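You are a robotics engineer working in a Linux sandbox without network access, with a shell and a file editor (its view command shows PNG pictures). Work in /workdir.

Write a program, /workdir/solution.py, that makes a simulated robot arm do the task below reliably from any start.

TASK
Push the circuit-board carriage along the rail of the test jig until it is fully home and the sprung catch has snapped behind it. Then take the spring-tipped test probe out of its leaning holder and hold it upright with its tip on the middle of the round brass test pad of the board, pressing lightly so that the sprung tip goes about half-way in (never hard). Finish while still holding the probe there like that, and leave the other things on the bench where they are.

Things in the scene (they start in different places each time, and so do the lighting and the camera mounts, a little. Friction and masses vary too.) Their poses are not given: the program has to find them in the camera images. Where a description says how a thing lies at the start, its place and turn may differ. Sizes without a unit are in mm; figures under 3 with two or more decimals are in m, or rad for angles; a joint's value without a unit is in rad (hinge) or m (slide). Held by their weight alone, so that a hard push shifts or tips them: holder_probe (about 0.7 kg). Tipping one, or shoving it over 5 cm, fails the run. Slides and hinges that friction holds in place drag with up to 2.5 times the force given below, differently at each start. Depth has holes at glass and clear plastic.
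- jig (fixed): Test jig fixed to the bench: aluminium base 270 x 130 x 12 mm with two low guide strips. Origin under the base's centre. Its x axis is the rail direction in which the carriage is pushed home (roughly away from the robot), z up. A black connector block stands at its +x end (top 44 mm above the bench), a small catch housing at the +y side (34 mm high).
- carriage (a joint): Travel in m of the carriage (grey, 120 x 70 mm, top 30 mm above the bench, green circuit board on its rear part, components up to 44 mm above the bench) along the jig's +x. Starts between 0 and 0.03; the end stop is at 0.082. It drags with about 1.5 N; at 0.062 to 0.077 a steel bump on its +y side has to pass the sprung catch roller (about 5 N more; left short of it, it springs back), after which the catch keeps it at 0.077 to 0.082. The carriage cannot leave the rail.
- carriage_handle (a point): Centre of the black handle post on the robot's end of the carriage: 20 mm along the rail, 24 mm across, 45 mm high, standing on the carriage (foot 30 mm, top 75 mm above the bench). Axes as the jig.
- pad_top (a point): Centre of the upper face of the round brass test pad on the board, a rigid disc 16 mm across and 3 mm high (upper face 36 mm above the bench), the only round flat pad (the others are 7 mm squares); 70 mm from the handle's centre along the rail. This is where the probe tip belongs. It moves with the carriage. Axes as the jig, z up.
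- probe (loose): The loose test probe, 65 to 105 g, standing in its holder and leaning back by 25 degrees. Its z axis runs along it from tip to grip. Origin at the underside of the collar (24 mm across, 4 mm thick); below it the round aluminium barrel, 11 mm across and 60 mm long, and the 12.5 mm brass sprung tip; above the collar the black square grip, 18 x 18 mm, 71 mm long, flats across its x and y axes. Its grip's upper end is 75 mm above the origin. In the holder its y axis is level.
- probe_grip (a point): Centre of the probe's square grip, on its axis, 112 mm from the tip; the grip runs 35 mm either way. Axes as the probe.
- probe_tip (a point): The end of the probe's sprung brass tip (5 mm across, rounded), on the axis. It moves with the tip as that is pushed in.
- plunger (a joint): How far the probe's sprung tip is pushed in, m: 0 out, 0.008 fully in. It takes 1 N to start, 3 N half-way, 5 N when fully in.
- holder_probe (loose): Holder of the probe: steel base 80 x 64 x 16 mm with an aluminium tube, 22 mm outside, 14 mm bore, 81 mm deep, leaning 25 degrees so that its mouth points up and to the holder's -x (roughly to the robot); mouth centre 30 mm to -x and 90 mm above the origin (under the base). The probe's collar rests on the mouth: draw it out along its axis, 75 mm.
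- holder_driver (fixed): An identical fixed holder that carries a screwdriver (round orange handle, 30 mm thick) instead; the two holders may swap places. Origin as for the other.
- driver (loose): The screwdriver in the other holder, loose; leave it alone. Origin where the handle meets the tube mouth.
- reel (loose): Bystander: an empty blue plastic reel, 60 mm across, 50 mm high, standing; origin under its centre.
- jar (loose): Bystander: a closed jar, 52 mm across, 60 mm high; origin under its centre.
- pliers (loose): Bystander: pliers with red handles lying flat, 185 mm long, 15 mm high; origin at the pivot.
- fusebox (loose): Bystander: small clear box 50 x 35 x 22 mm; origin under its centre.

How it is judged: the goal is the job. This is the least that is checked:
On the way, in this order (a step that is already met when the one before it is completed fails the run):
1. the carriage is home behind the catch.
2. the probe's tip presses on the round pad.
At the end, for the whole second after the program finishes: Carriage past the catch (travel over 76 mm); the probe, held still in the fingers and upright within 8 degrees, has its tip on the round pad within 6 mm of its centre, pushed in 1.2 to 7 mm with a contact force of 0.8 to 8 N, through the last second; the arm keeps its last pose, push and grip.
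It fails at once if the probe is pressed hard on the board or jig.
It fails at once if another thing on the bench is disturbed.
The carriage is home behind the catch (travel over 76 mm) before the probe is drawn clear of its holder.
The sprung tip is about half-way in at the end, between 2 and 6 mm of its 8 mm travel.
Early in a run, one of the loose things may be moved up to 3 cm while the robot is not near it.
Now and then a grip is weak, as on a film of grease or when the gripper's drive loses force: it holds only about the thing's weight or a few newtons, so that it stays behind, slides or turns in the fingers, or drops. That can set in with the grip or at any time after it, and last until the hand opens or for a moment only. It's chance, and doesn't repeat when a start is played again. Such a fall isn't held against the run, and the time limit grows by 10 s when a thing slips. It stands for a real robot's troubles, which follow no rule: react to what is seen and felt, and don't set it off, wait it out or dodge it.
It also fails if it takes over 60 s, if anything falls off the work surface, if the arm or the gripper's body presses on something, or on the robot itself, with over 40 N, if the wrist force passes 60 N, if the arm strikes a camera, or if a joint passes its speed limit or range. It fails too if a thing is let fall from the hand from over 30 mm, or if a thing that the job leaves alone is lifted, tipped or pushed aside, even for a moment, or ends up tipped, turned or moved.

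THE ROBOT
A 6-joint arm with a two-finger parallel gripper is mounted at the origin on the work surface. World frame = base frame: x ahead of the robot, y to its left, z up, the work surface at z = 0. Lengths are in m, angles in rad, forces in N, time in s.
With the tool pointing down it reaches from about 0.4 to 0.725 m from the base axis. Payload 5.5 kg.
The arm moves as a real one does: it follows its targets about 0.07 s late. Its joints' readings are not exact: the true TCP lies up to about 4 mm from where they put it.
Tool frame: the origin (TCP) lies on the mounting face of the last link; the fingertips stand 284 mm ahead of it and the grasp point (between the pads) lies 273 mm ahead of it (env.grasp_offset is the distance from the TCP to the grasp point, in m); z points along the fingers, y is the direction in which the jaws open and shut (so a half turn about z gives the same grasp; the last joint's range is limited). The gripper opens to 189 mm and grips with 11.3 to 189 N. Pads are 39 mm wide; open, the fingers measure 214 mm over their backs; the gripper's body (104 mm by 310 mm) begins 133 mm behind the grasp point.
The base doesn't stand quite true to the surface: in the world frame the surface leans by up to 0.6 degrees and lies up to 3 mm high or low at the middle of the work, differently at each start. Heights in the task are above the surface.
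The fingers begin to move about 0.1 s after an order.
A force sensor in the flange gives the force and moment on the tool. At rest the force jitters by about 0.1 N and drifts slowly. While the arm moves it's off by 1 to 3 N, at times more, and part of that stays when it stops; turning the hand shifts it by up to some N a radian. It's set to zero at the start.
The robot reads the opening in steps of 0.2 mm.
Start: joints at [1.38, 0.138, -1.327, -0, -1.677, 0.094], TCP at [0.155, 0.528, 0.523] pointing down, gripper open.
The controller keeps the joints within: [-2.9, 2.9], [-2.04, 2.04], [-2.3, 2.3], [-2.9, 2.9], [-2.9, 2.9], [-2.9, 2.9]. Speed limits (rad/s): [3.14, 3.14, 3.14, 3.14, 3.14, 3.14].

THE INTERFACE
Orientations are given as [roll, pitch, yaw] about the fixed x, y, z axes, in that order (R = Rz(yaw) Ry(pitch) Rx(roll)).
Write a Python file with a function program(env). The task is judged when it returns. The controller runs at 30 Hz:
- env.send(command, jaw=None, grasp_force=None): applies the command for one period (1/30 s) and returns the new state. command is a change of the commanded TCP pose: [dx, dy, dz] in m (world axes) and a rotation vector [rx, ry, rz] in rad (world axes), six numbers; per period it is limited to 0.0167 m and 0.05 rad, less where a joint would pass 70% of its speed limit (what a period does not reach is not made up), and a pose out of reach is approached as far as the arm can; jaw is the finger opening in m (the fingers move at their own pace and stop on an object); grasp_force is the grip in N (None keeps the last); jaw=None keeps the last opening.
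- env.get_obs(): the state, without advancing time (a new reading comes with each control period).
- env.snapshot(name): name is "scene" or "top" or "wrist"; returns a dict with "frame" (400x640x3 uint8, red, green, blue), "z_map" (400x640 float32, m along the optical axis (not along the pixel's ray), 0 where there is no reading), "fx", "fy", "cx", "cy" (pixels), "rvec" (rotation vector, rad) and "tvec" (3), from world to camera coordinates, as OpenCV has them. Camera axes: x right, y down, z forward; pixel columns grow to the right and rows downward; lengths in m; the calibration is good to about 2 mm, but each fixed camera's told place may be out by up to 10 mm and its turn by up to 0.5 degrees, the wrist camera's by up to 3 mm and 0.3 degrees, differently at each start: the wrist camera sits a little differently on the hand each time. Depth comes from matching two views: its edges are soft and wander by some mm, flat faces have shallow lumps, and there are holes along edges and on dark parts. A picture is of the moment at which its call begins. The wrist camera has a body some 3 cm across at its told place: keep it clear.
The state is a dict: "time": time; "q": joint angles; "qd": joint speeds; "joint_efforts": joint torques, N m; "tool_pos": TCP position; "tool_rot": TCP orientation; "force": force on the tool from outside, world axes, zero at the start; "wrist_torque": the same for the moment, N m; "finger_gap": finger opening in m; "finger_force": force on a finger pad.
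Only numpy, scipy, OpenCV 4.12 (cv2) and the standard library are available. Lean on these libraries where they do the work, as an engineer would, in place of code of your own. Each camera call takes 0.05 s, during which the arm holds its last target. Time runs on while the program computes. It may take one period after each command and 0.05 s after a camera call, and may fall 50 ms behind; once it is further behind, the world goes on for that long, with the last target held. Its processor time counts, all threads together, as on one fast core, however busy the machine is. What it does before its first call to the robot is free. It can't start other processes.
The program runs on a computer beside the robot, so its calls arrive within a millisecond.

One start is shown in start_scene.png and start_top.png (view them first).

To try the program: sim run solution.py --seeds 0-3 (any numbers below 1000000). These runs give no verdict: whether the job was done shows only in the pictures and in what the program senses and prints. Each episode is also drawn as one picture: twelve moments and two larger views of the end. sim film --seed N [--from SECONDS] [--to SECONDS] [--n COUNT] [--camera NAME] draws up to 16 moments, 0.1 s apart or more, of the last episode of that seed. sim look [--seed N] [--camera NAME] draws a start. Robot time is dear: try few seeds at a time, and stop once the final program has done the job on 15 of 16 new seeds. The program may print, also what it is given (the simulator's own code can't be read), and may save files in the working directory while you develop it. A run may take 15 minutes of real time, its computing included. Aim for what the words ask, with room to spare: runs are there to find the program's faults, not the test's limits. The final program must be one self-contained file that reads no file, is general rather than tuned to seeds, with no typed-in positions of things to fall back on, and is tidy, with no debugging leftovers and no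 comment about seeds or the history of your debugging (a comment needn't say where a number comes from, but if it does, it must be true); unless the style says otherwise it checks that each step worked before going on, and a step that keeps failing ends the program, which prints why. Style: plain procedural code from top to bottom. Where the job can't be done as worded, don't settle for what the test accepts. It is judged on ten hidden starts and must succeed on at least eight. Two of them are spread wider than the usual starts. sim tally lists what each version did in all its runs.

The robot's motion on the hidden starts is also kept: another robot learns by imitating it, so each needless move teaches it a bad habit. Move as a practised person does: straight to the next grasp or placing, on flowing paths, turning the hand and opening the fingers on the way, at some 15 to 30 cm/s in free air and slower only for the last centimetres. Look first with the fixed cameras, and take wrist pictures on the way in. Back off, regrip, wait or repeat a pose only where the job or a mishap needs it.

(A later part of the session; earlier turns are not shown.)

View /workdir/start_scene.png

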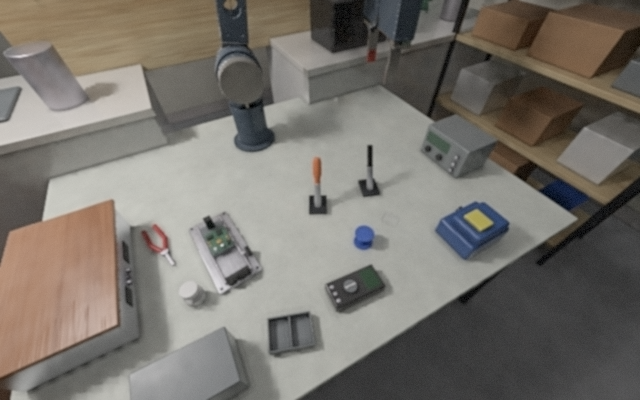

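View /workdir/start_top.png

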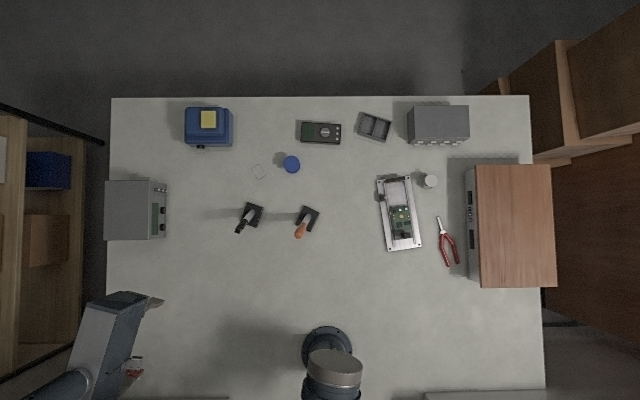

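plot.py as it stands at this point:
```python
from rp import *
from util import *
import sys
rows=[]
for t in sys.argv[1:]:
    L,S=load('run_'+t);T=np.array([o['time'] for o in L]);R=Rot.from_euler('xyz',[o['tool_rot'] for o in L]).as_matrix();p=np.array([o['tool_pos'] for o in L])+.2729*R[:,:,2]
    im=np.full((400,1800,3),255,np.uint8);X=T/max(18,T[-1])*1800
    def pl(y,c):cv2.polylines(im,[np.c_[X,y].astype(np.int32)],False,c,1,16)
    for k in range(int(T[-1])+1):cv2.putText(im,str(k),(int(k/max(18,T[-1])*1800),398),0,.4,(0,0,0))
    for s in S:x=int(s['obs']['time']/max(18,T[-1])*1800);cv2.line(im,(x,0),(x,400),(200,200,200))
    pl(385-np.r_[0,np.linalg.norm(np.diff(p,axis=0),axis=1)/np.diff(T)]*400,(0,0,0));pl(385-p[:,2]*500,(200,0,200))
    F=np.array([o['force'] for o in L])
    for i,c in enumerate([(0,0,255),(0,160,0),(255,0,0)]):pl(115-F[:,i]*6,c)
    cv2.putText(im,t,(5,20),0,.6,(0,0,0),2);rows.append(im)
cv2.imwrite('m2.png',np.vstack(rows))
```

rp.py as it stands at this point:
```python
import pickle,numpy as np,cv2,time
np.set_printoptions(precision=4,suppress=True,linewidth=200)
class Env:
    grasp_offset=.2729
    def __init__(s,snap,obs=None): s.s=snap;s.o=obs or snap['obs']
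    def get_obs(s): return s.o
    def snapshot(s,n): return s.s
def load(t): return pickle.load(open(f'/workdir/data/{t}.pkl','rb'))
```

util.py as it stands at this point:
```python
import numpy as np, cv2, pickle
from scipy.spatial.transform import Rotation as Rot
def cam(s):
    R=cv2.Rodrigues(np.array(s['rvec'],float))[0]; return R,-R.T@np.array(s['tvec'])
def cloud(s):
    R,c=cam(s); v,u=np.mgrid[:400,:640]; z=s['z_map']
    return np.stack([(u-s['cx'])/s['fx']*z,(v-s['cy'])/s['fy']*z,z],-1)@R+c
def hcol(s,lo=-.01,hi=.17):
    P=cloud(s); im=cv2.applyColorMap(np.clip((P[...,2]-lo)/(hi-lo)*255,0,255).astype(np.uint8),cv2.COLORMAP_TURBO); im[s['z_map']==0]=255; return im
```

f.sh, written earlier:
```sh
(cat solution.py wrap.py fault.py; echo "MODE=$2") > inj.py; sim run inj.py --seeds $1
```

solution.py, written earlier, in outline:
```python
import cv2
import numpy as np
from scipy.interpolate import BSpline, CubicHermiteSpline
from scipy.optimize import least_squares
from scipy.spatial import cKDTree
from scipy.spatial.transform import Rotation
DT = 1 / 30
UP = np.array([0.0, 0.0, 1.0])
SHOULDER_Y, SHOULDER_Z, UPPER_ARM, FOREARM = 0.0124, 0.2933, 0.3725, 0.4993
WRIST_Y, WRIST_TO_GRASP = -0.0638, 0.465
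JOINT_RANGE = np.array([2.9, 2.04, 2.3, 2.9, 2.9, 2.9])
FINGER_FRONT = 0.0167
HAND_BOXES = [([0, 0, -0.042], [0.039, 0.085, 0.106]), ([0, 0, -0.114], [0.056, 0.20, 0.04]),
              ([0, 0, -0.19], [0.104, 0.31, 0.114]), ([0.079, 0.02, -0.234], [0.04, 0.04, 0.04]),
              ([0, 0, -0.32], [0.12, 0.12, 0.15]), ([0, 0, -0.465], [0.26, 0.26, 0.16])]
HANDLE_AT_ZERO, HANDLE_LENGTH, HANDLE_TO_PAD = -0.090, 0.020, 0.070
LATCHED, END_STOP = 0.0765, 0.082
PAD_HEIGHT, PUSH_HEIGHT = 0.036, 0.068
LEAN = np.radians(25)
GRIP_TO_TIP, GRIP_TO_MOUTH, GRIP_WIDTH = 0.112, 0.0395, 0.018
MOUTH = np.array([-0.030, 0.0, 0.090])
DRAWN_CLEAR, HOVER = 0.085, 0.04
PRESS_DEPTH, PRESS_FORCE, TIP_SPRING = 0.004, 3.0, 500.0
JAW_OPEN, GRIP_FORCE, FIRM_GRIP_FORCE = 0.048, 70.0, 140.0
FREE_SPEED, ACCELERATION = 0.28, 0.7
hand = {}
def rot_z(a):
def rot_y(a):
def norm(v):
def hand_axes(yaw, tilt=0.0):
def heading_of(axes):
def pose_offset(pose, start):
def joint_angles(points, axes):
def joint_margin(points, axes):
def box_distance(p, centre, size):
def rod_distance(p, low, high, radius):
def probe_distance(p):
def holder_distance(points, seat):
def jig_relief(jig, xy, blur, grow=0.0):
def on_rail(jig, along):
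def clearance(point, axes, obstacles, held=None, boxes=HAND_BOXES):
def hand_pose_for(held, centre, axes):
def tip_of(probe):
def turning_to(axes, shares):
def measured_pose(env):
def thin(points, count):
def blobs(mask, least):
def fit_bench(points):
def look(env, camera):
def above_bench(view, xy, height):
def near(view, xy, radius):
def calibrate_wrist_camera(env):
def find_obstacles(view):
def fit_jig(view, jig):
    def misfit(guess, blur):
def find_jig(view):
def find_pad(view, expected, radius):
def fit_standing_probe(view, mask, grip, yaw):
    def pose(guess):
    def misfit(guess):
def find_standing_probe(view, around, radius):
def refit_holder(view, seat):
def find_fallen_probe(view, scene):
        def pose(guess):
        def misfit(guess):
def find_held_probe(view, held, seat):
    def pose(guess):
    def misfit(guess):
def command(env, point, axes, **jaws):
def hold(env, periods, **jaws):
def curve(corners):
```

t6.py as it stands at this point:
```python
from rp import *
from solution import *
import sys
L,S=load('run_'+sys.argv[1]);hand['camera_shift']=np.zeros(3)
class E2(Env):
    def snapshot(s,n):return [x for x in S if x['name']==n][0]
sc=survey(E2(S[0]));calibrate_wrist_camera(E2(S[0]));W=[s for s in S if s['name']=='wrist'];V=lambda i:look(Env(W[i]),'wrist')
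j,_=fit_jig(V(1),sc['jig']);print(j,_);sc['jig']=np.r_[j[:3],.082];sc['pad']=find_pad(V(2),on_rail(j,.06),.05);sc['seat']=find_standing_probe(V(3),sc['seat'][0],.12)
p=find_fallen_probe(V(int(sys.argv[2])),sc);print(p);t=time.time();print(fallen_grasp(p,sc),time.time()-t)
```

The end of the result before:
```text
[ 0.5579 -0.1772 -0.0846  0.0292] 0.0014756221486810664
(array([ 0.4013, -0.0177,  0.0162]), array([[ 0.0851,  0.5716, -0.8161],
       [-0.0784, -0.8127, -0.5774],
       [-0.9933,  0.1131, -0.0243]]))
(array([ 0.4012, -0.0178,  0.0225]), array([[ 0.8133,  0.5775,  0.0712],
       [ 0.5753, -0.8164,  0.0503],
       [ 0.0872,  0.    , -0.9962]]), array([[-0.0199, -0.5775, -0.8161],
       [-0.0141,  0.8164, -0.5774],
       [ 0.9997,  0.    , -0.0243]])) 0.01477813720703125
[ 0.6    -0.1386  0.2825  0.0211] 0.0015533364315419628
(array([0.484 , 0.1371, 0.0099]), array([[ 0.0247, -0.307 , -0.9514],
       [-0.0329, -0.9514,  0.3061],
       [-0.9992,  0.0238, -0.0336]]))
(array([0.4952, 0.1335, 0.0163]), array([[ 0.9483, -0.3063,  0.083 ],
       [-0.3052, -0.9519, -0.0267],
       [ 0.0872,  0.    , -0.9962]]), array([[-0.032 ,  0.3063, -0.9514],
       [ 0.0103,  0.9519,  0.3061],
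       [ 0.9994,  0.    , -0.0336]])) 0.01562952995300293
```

```bash
cd /workdir; sh f.sh 6 "('open',62,8,.03)"; sh f.sh 9 "('open',48,8,.03)"; sh f.sh 11 "('open',55,2,.0185)"
```

```bash
cd /workdir; cat solution.py wrap.py > dev.py; sim run dev.py --seeds 12-19 | grep -v drawn
```

```text
seed 6: ran (18.9 s)
  peaks (forces smoothed over 0.04 s; joint_speed as a share of its limit): {'wrist_N': 10.25, 'joint_speed': 0.42}
  printed:
      pad [ 0.6193 -0.1831  0.0401] d 81.7
      t=10.2 slip 0.5 [-2.8581  0.      2.6005] swing 12.9 ff 70
    The probe has slipped; taking it anew.
      fallen (array([ 0.4013, -0.0177,  0.0162]), array([-0.8161, -0.5774, -0.0243]))
      fallen (array([ 0.4018, -0.019 ,  0.016 ]), array([-0.825 , -0.5645, -0.0279]))
      t=16.5 slip 1.4 [-1.8043  0.      7.5212] swing 86.9 ff 70
    Stopped: the arm cannot bring the probe to where it must go.
    log 02972
seed 6 drawn, picture: /workdir/pics/film_28_6.png
1 run
seed 9: ran (24.11 s, 0.14 s of it while the program computed)
  peaks (forces smoothed over 0.04 s; joint_speed as a share of its limit): {'wrist_N': 10.99, 'joint_speed': 0.51}
  printed:
      pad [ 0.6586 -0.1217  0.0361] d 81.0
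      t=10.1 slip 1.3 [-2.1817  0.      2.718 ] swing 12.6 ff 70
    The probe has slipped; taking it anew.
      fallen (array([0.484 , 0.1371, 0.0099]), array([-0.9514,  0.3061, -0.0336]))
      fallen (array([0.4815, 0.1386, 0.0102]), array([-0.9499,  0.3101, -0.0395]))
      t=16.0 slip 1.3 [-12.7283   0.       6.2843] swing 87.1 ff 70
      t=18.9 slip 0.1 [-12.6167   0.       6.355 ] swing 87.2 ff 70
      pad None None
    The pad is not in sight from here; aiming at where it was last seen.
      t=21.2 slip inf [-12.6167   0.       6.355 ] swing 87.2 ff 70
    The probe has slipped; taking it anew.
    Stopped: the arm cannot bring the probe to where it must go.
    log 83130
seed 9 drawn, picture: /workdir/pics/film_29_9.png
1 run
seed 11: ran (16.47 s)
  peaks (forces smoothed over 0.04 s; joint_speed as a share of its limit): {'wrist_N': 9.07, 'joint_speed': 0.49}
  printed:
      pad [ 0.6325 -0.2877  0.0323] d 80.3
      t=9.8 slip 0.7 [-1.301   0.      1.0318] swing 13.3 ff 70
      t=11.8 slip 5.7 [0.0582 0.     6.3863] swing 12.5 ff 70
    The probe has shifted in the fingers; gripping harder and aiming anew.
      t=11.9 slip 1.0 [0.0577 0.     6.5057] swing 12.0 ff 140
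      pad [ 0.6345 -0.2925  0.0329] d 5.3
      t=14.1 slip 1.0 [0.0397 0.     6.5302] swing 12.5 ff 140
    Probe on the pad, 1.2 mm off centre and leaning 0.6 degrees; its tip is in by 4.3 mm as seen, 3.7 mm as felt.
    log 25348
seed 11 drawn, picture: /workdir/pics/film_30_11.png
1 run
```

```text
seed 12: ran (15.12 s)
  peaks (forces smoothed over 0.04 s; joint_speed as a share of its limit): {'wrist_N': 16.31, 'joint_speed': 0.3}
  printed:
      pad [ 0.6075 -0.      0.0396] d 80.2
      t=8.9 slip 0.7 [-0.9689  0.      1.5405] swing 13.0 ff 70
      t=10.5 slip 0.2 [-1.0877  0.      1.5338] swing 12.9 ff 70
      pad [ 0.6083 -0.0001  0.0402] d 0.8
      t=12.7 slip 0.7 [-0.9647  0.      1.5246] swing 13.2 ff 70
    Probe on the pad, 1.1 mm off centre and leaning 0.4 degrees; its tip is in by 5.2 mm as seen, 3.6 mm as felt.
    log 98588
seed 13: ran (15.45 s)
  peaks (forces smoothed over 0.04 s; joint_speed as a share of its limit): {'wrist_N': 11.58, 'joint_speed': 0.3}
  printed:
      pad [ 0.6559 -0.1389  0.0364] d 80.8
      t=9.3 slip 0.4 [-1.3726  0.      1.2624] swing 13.2 ff 70
      t=11.0 slip 0.2 [-1.1663  0.      1.3443] swing 13.2 ff 70
      pad [ 0.6582 -0.1415  0.036 ] d 3.4
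      t=13.1 slip 0.2 [-1.1278  0.      1.1913] swing 13.2 ff 70
    Probe on the pad, 0.4 mm off centre and leaning 0.0 degrees; its tip is in by 3.5 mm as seen, 5.0 mm as felt.
    log 75502
seed 14: ran (17.08 s)
  peaks (forces smoothed over 0.04 s; joint_speed as a share of its limit): {'wrist_N': 9.64, 'joint_speed': 0.42}
  printed:
      pad [ 0.7308 -0.1818  0.0359] d 80.6
      t=10.2 slip 1.7 [-0.9414  0.     -0.5755] swing 13.4 ff 70
      t=12.6 slip 0.3 [-0.9011  0.     -0.4575] swing 13.5 ff 70
      pad [ 0.7325 -0.1846  0.0361] d 3.2
      t=14.7 slip 0.0 [-0.8142  0.     -0.467 ] swing 13.5 ff 70
    Probe on the pad, 0.1 mm off centre and leaning 0.0 degrees; its tip is in by 4.1 mm as seen, 4.4 mm as felt.
    log 31315
seed 15: ran (16.18 s)
  peaks (forces smoothed over 0.04 s; joint_speed as a share of its limit): {'wrist_N': 26.21, 'joint_speed': 0.33}
  printed:
      pad [ 0.5333 -0.1547  0.034 ] d 81.3
      t=9.6 slip 1.7 [-1.8244  0.      1.7411] swing 13.7 ff 69
      t=11.7 slip 0.2 [-1.752   0.      1.7722] swing 13.5 ff 69
      pad [ 0.5342 -0.1571  0.0338] d 2.6
      t=13.8 slip 0.5 [-1.7022  0.      1.7942] swing 13.8 ff 69
    Probe on the pad, 0.8 mm off centre and leaning 0.3 degrees; its tip is in by 4.6 mm as seen, 4.1 mm as felt.
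    log 37940
seed 16: ran (17.52 s)
  peaks (forces smoothed over 0.04 s; joint_speed as a share of its limit): {'wrist_N': 12.28, 'joint_speed': 0.52}
  printed:
      pad [ 0.6608 -0.2784  0.0411] d 80.9
      t=10.4 slip 3.9 [-2.386   0.      3.6478] swing 11.7 ff 70
      t=12.9 slip 0.5 [-2.4168  0.      3.7879] swing 11.4 ff 70
      pad [ 0.663  -0.2817  0.0419] d 3.9
      t=15.1 slip 0.1 [-2.3182  0.      3.6676] swing 11.4 ff 70
    Probe on the pad, 0.1 mm off centre and leaning 0.0 degrees; its tip is in by 5.1 mm as seen, 4.5 mm as felt.
    log 13643
seed 17: ran (17.78 s)
  peaks (forces smoothed over 0.04 s; joint_speed as a share of its limit): {'wrist_N': 10.8, 'joint_speed': 0.47}
  printed:
      pad [ 0.7307 -0.2239  0.0376] d 81.2
      t=10.8 slip 1.3 [-0.632   0.      2.1854] swing 13.2 ff 70
      t=13.3 slip 0.1 [-0.7933  0.      2.3465] swing 13.2 ff 70
      pad [ 0.7347 -0.2249  0.0386] d 4.1
      t=15.4 slip 0.3 [-0.577   0.      2.2972] swing 13.3 ff 70
    Probe on the pad, 0.4 mm off centre and leaning 0.1 degrees; its tip is in by 4.3 mm as seen, 3.8 mm as felt.
    log 25100
seed 18: ran (16.28 s)
  peaks (forces smoothed over 0.04 s; joint_speed as a share of its limit): {'wrist_N': 13.25, 'joint_speed': 0.4}
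  printed:
      pad [ 0.6571 -0.1453  0.0403] d 81.0
      t=9.8 slip 1.4 [-1.444   0.      2.6523] swing 13.7 ff 70
      t=11.8 slip 0.2 [-1.5334  0.      2.8235] swing 13.7 ff 70
      pad [ 0.6601 -0.144   0.0414] d 3.2
      t=13.9 slip 0.2 [-1.4635  0.      2.6406] swing 13.7 ff 70
    Probe on the pad, 0.5 mm off centre and leaning 0.1 degrees; its tip is in by 3.8 mm as seen, 4.3 mm as felt.
    log 29699
seed 19: ran (16.78 s)
  peaks (forces smoothed over 0.04 s; joint_speed as a share of its limit): {'wrist_N': 13.67, 'joint_speed': 0.29}
  printed:
      pad [ 0.7008 -0.1814  0.0346] d 80.7
      t=10.1 slip 0.6 [-1.6015  0.      1.3361] swing 13.4 ff 70
      t=12.3 slip 0.2 [-1.6738  0.      1.4062] swing 13.4 ff 70
      pad [ 0.705  -0.1809  0.035 ] d 4.3
      t=14.4 slip 0.1 [-1.5262  0.      1.3125] swing 13.3 ff 70
    Probe on the pad, 0.6 mm off centre and leaning 0.0 degrees; its tip is in by 4.1 mm as seen, 3.8 mm as felt.
    log 00549
8 run
```

```bash
cd /workdir; python3 plot.py 37940 98588 00549 13643; python3 -c "
from rp import *
from util import *
L,S=load('run_83130');W=[s for s in S if s['name']=='wrist'];cv2.imwrite('m.png',np.hstack([W[-2]['frame'][...,::-1],hcol(W[-2]),S[-2]['frame'][...,::-1]]))"
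cat > t8.py <<'E'
exec(open('t6.py').read().split('p=find_fallen')[0])
hand.update(point=L[-1]['cmd'],axes=L[-1]['cmdR'],held=(np.array([-.002,0,.0075]),rot_y(np.radians(86.9))@hand_axes(0)))
centre=sc['pad']+.152*UP;nearby=sc['clutter'][sc['clutter'][:,2]>.04];sh=np.linspace(.1,1,14)
for y in range(-120,120,10):
    p,a=hand_pose_for(hand['held'],centre,rot_z(np.radians(y)))
    c=[np.r_[hand['point'][:2],.25],p+.05*UP,p]
    print(y,joint_angles(p[None]-.05*UP,a[None]),joint_margin(p[None]-.05*UP,a[None]),joint_margin(curve([hand['point'],*c])(sh),turning_to(a,sh)).min().round(2),[round(float(clearance(p-.045*UP,a,nearby,boxes=[b])),3) for b in HAND_BOXES])
E
python3 t8.py 02972
```

View /workdir/m2.png

View /workdir/m.png

```text
[ 0.5579 -0.1772 -0.0846  0.0292] 0.0014756221486810664
-120 [[-0.9859  1.0251 -1.1186  1.2602 -1.923   0.9295]] [0.5686] 0.16 [0.139, 0.099, 0.033, 0.046, -0.023, -0.08]
-110 [[-0.9297  1.2008 -0.7996  1.2501 -2.0663  1.0432]] [0.2496] -0.13 [0.144, 0.093, 0.033, 0.006, -0.029, -0.079]
-100 [[-0.8739  1.4476 -0.3535  1.3155 -2.2313  1.2328]] [-0.1965] -0.55 [0.133, 0.075, 0.017, -0.013, -0.028, -0.079]
-90 [[-0.8163  1.6429 -0.      1.4165 -2.3771  1.4094]] [-0.55] -0.55 [0.118, 0.055, 0.004, 0.01, -0.032, -0.077]
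-80 [[-0.747   1.6392 -0.      1.3933 -2.4813  1.3885]] [-0.55] -0.55 [0.106, 0.043, 0.002, 0.05, -0.025, -0.076]
-70 [[-0.6755  1.6364 -0.      1.362  -2.5827  1.3588]] [-0.55] -0.55 [0.101, 0.052, 0.004, 0.057, -0.001, -0.017]
-60 [[-0.6018  1.6346 -0.      1.3173 -2.6811  1.3151]] [-0.55] -0.55 [0.102, 0.063, 0.005, 0.019, -0.003, -0.009]
-50 [[-0.526   1.6339 -0.      1.2488 -2.7758  1.2472]] [-0.55] -0.55 [0.108, 0.069, 0.005, -0.002, -0.003, -0.01]
-40 [[-0.447   1.635  -0.      1.1332 -2.8641  1.1319]] [-0.55] -0.55 [0.108, 0.069, 0.005, -0.004, -0.003, -0.001]
-30 [[-0.3632  1.6407 -0.      0.9148 -2.939   0.9136]] [-0.55] -0.55 [0.103, 0.064, 0.004, -0.013, -0.001, 0.026]
-20 [[-0.2741  1.6587 -0.      0.4869 -2.9811  0.4857]] [-0.55] -0.55 [0.101, 0.053, 0.003, 0.015, 0.002, 0.073]
-10 [[-0.1941  1.6917 -0.     -0.1116 -2.9655 -0.1109]] [-0.55] -0.55 [0.106, 0.043, 0.003, 0.055, 0.035, 0.112]
0 [[-0.1291  1.7175 -0.     -0.5751 -2.9031 -0.5691]] [-0.55] -0.55 [0.116, 0.054, 0.003, 0.096, 0.081, 0.143]
10 [[-0.0657  1.7319 -0.     -0.8495 -2.8196 -0.8365]] [-0.55] -0.55 [0.131, 0.073, 0.015, 0.124, 0.098, 0.166]
20 [[-0.0004  1.7416 -0.     -1.0141 -2.7272 -0.9934]] [-0.55] -0.55 [0.142, 0.091, 0.04, 0.086, 0.064, 0.145]
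30 [[ 0.0663  1.7503 -0.     -1.1205 -2.6299 -1.0911]] [-0.55] -0.55 [0.144, 0.111, 0.056, 0.048, 0.05, 0.129]
40 [[ 0.1332  1.7595 -0.     -1.1943 -2.5292 -1.155 ]] [-0.55] -0.55 [0.148, 0.114, 0.057, 0.013, 0.049, 0.113]
50 [[ 0.1993  1.7704 -0.     -1.2488 -2.4255 -1.1975]] [-0.55] -0.55 [0.147, 0.114, 0.054, 0.01, 0.049, 0.018]
60 [[ 0.2638  1.7836 -0.     -1.2913 -2.3187 -1.2253]] [-0.55] -0.55 [0.142, 0.108, 0.057, 0.017, 0.046, -0.016]
70 [[ 0.3405  1.3611 -0.7463 -1.1217 -2.1157 -0.8873]] [0.1963] 0.24 [0.142, 0.1, 0.056, 0.035, 0.043, -0.016]
80 [[ 0.4016  1.146  -1.1351 -1.1293 -1.9575 -0.7566]] [0.5851] 0.43 [0.147, 0.096, 0.054, 0.047, 0.043, -0.016]
90 [[ 0.4533  0.9794 -1.4412 -1.1854 -1.8215 -0.6594]] [0.8588] 0.43 [0.157, 0.104, 0.058, 0.049, 0.043, 0.007]
100 [[ 0.493   0.8333 -1.7118 -1.2749 -1.702  -0.5682]] [0.5882] 0.42 [0.17, 0.119, 0.059, 0.08, 0.071, 0.015]
110 [[ 0.5141  0.6993 -1.9607 -1.3994 -1.5989 -0.4747]] [0.3393] 0.31 [0.184, 0.133, 0.052, 0.123, 0.05, -0.038]
```

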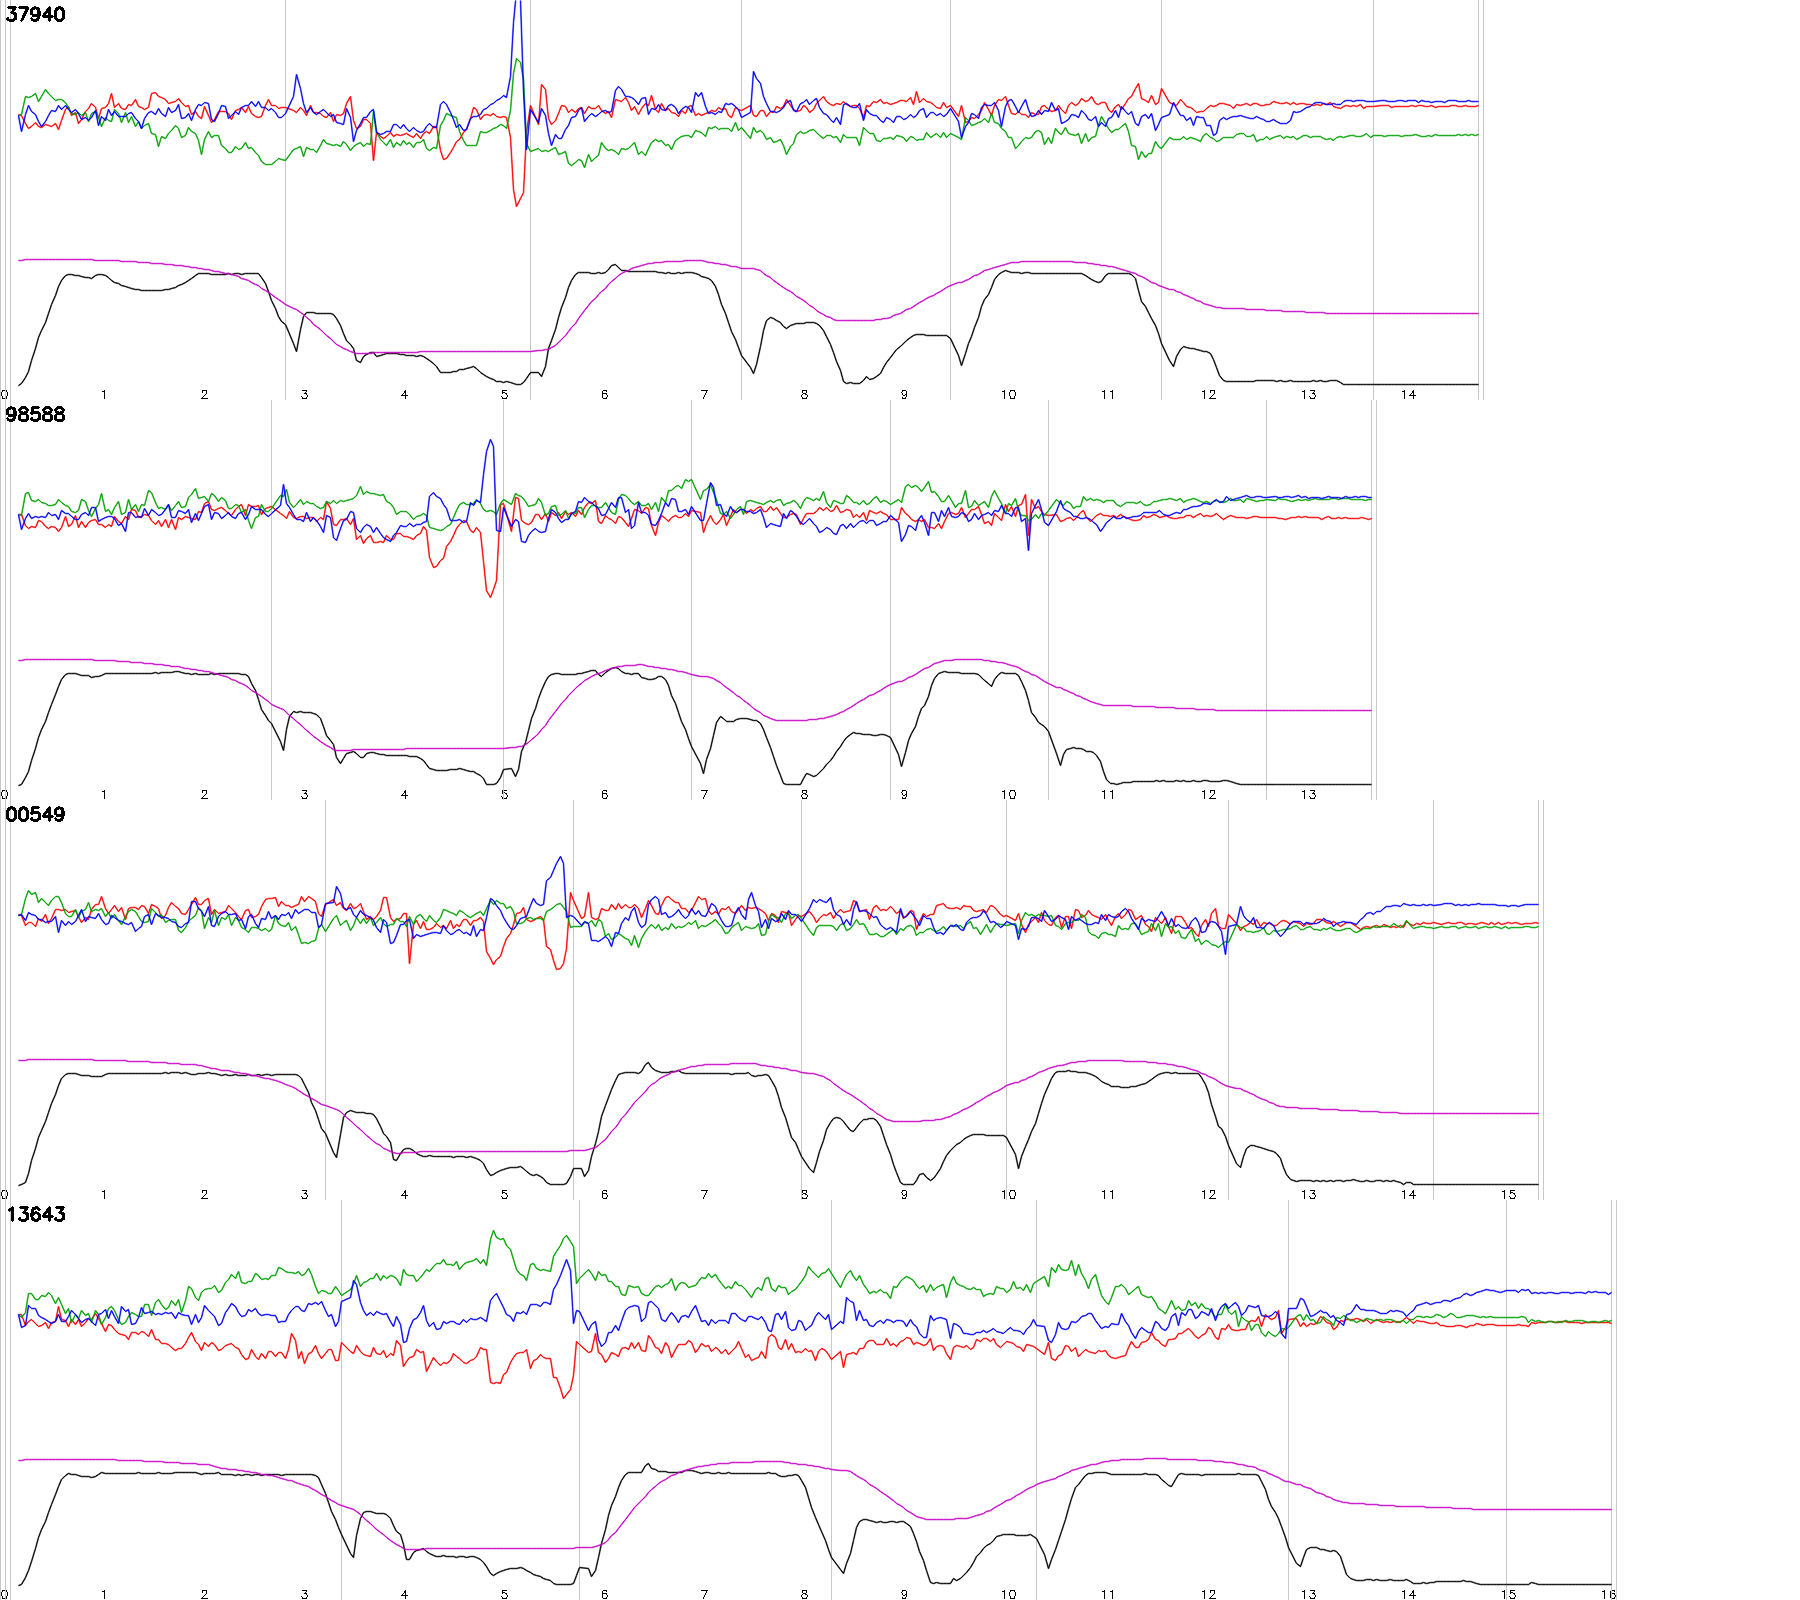

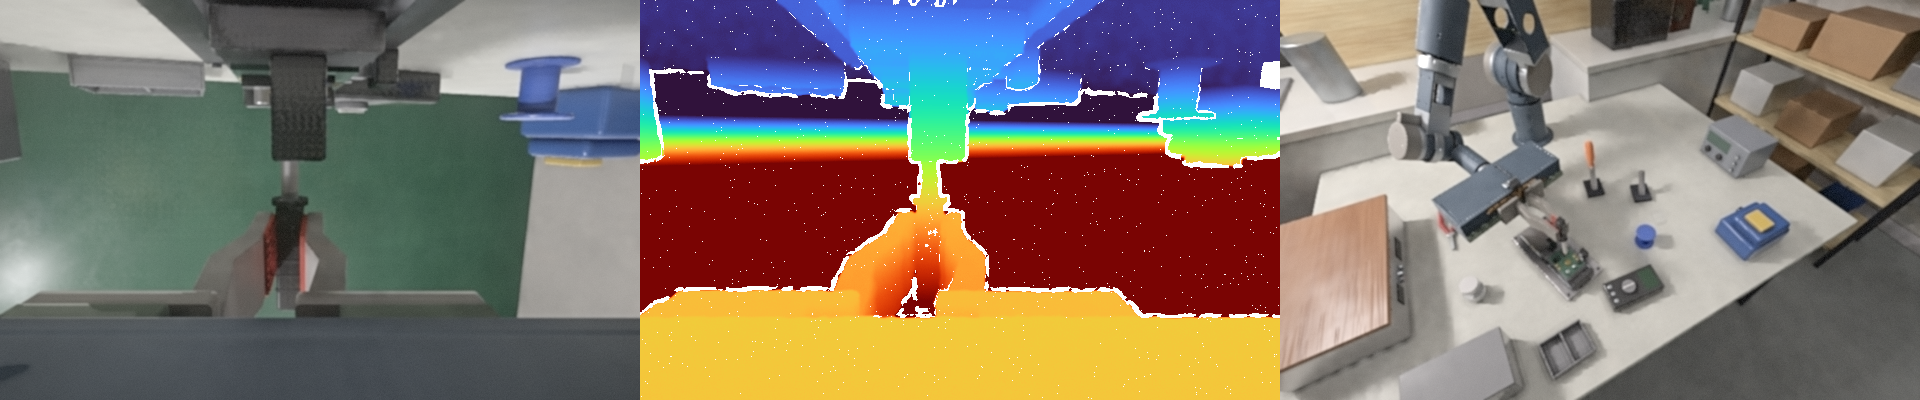

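```bash
cd /workdir; cat > t9.py <<'E'
from rp import *
from solution import *
import glob
for f in sorted(glob.glob('data/run_*')):
    if '95829' in f:continue
    L,S=load(f[5:-4]);hand['camera_shift']=np.zeros(3)
    class E2(Env):
        def snapshot(s,n):return [x for x in S if x['name']==n][0]
    sc=survey(E2(S[0]));m0=fit_jig(look(E2(S[0]),'top'),sc['jig'])[1];calibrate_wrist_camera(E2(S[0]));W=[s for s in S if s['name']=='wrist'];V=lambda i:look(Env(W[i]),'wrist')
    j,m=fit_jig(V(1),sc['jig']);r=rot_z(j[2])[:,0];home=on_rail(j,-.018-FINGER_FRONT);seat=find_standing_probe(V(3),sc['seat'][0],.12)
    l=[o for o in L if W[1]['obs']['time']+.7<o['time']<W[2]['obs']['time']];left=np.array([(home-measured_pose(Env(0,o))[0][:2])@r[:2] for o in l])*1e3;F=np.array([(l[0]['force']-o['force'])@r for o in l]);k=left.argmin()
    print(f[9:14],'left %.1f'%left.min(),np.interp([6,8,10,14],left[:k][::-1],F[:k][::-1]).round(1),'trav %.1f'%(j[3]*1e3),'misfit %.4f %.4f'%(m0,m),hand['camera_shift'][:2],'seat',((seat[0]-sc['seat'][0])*1e3).round(),round(heading_of(seat[1])-heading_of(sc['seat'][1]),2),'r %.2f'%norm(seat[0][:2]),'minff',min(o['finger_force'] for o in L if o['time']>W[3]['obs']['time']+1.7))
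E
python3 t9.py
```

```text
00549 left 1.4 [-0.9 -1.4 -0.4  3.6] trav 8.8 misfit 0.0030 0.0015 [0.0002 0.0005] seat [ 1. -4.  4.] -0.2 r 0.60 minff 69.76066480390728
02972 left 0.0 [0.5 2.1 3.3 8.4] trav 29.2 misfit 0.0029 0.0015 [-0.0001 -0.0018] seat [ 7. -3.  3.] 0.11 r 0.55 minff 0.0
09190 left 0.4 [0.2 0.9 3.3 7.4] trav 17.5 misfit 0.0033 0.0015 [ 0.0016 -0.0016] seat [-12.  -3. -11.] 0.09 r 0.59 minff 69.81674705632031
13643 left 0.8 [-1.3 -0.5  0.2  4.8] trav 17.5 misfit 0.0033 0.0015 [ 0.0012 -0.0006] seat [2. 2. 1.] 0.12 r 0.56 minff 14.954943358898163
20883 left 0.8 [0.1 0.6 2.5 6.8] trav 8.0 misfit 0.0030 0.0014 [-0.0002 -0.    ] seat [ 2.  1. -1.] 0.06 r 0.51 minff 0.0
25100 left 0.9 [0.3 0.1 1.9 6.2] trav 5.5 misfit 0.0031 0.0015 [-0.0022 -0.0006] seat [ 10. -12.  -5.] 0.02 r 0.48 minff 69.86737132072449
25348 left 1.4 [ 2.9 -0.4 -0.   4.4] trav 3.6 misfit 0.0034 0.0015 [ 0.002  -0.0017] seat [11. -0. -8.] -0.11 r 0.54 minff 0.0011809131319751032
29499 left 0.2 [-0.7  0.6  2.   7.1] trav 26.2 misfit 0.0029 0.0015 [0.0003 0.0001] seat [ 2. 11.  2.] -0.22 r 0.47 minff 69.99677896499634
29699 left 0.6 [-1.  -0.4  1.2  6. ] trav 28.6 misfit 0.0030 0.0015 [ 0.0012 -0.0014] seat [ -6. -10.   4.] 0.16 r 0.60 minff 69.84667181968689
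31315 left 1.9 [ 1.2 -1.4 -0.2  4.9] trav 18.0 misfit 0.0029 0.0015 [ 0.0012 -0.0017] seat [  4. -11.  -1.] -0.02 r 0.66 minff 69.84655956439383
37940 left -0.2 [-2.8 -1.2  0.5  5.2] trav 16.7 misfit 0.0029 0.0015 [-0.0004  0.0017] seat [-1. -6. -5.] 0.05 r 0.45 minff 69.44544151425362
49125 left 0.7 [1.1 1.6 2.7 7.1] trav 14.4 misfit 0.0031 0.0014 [0.0011 0.001 ] seat [ 0.  7. -6.] -0.25 r 0.47 minff 0.0
75502 left 1.4 [ 0.9 -0.2  0.6  5. ] trav 1.6 misfit 0.0030 0.0014 [-0.0003 -0.0024] seat [-7. -8. -2.] -0.11 r 0.56 minff 69.88843202590942
75662 left 1.3 [2.6 2.9 4.5 8.4] trav 0.1 misfit 0.0029 0.0014 [-0.0029 -0.002 ] seat [2. 4. 5.] -0.15 r 0.50 minff 69.9338686466217
83130 left 0.8 [-1.7 -1.8  0.3  4.8] trav 21.1 misfit 0.0030 0.0016 [-0.0004 -0.0022] seat [-12. -13.   2.] 0.09 r 0.53 minff 0.0
89341 left 1.3 [3.8 2.9 4.2 8.9] trav 1.8 misfit 0.0031 0.0015 [-0.0004 -0.0009] seat [-0. -2.  3.] 0.11 r 0.43 minff 69.96909856796265
91887 left 0.6 [1.3 2.7 4.5 8.4] trav 17.9 misfit 0.0029 0.0015 [-0.0008 -0.0007] seat [ 8. -8.  4.] 0.06 r 0.44 minff 19.38373625278473
98588 left 1.5 [0.6 0.7 1.9 5.5] trav 9.4 misfit 0.0032 0.0014 [-0.0014 -0.0008] seat [ -4. -14.  11.] 0.05 r 0.64 minff 69.99665021896362
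```

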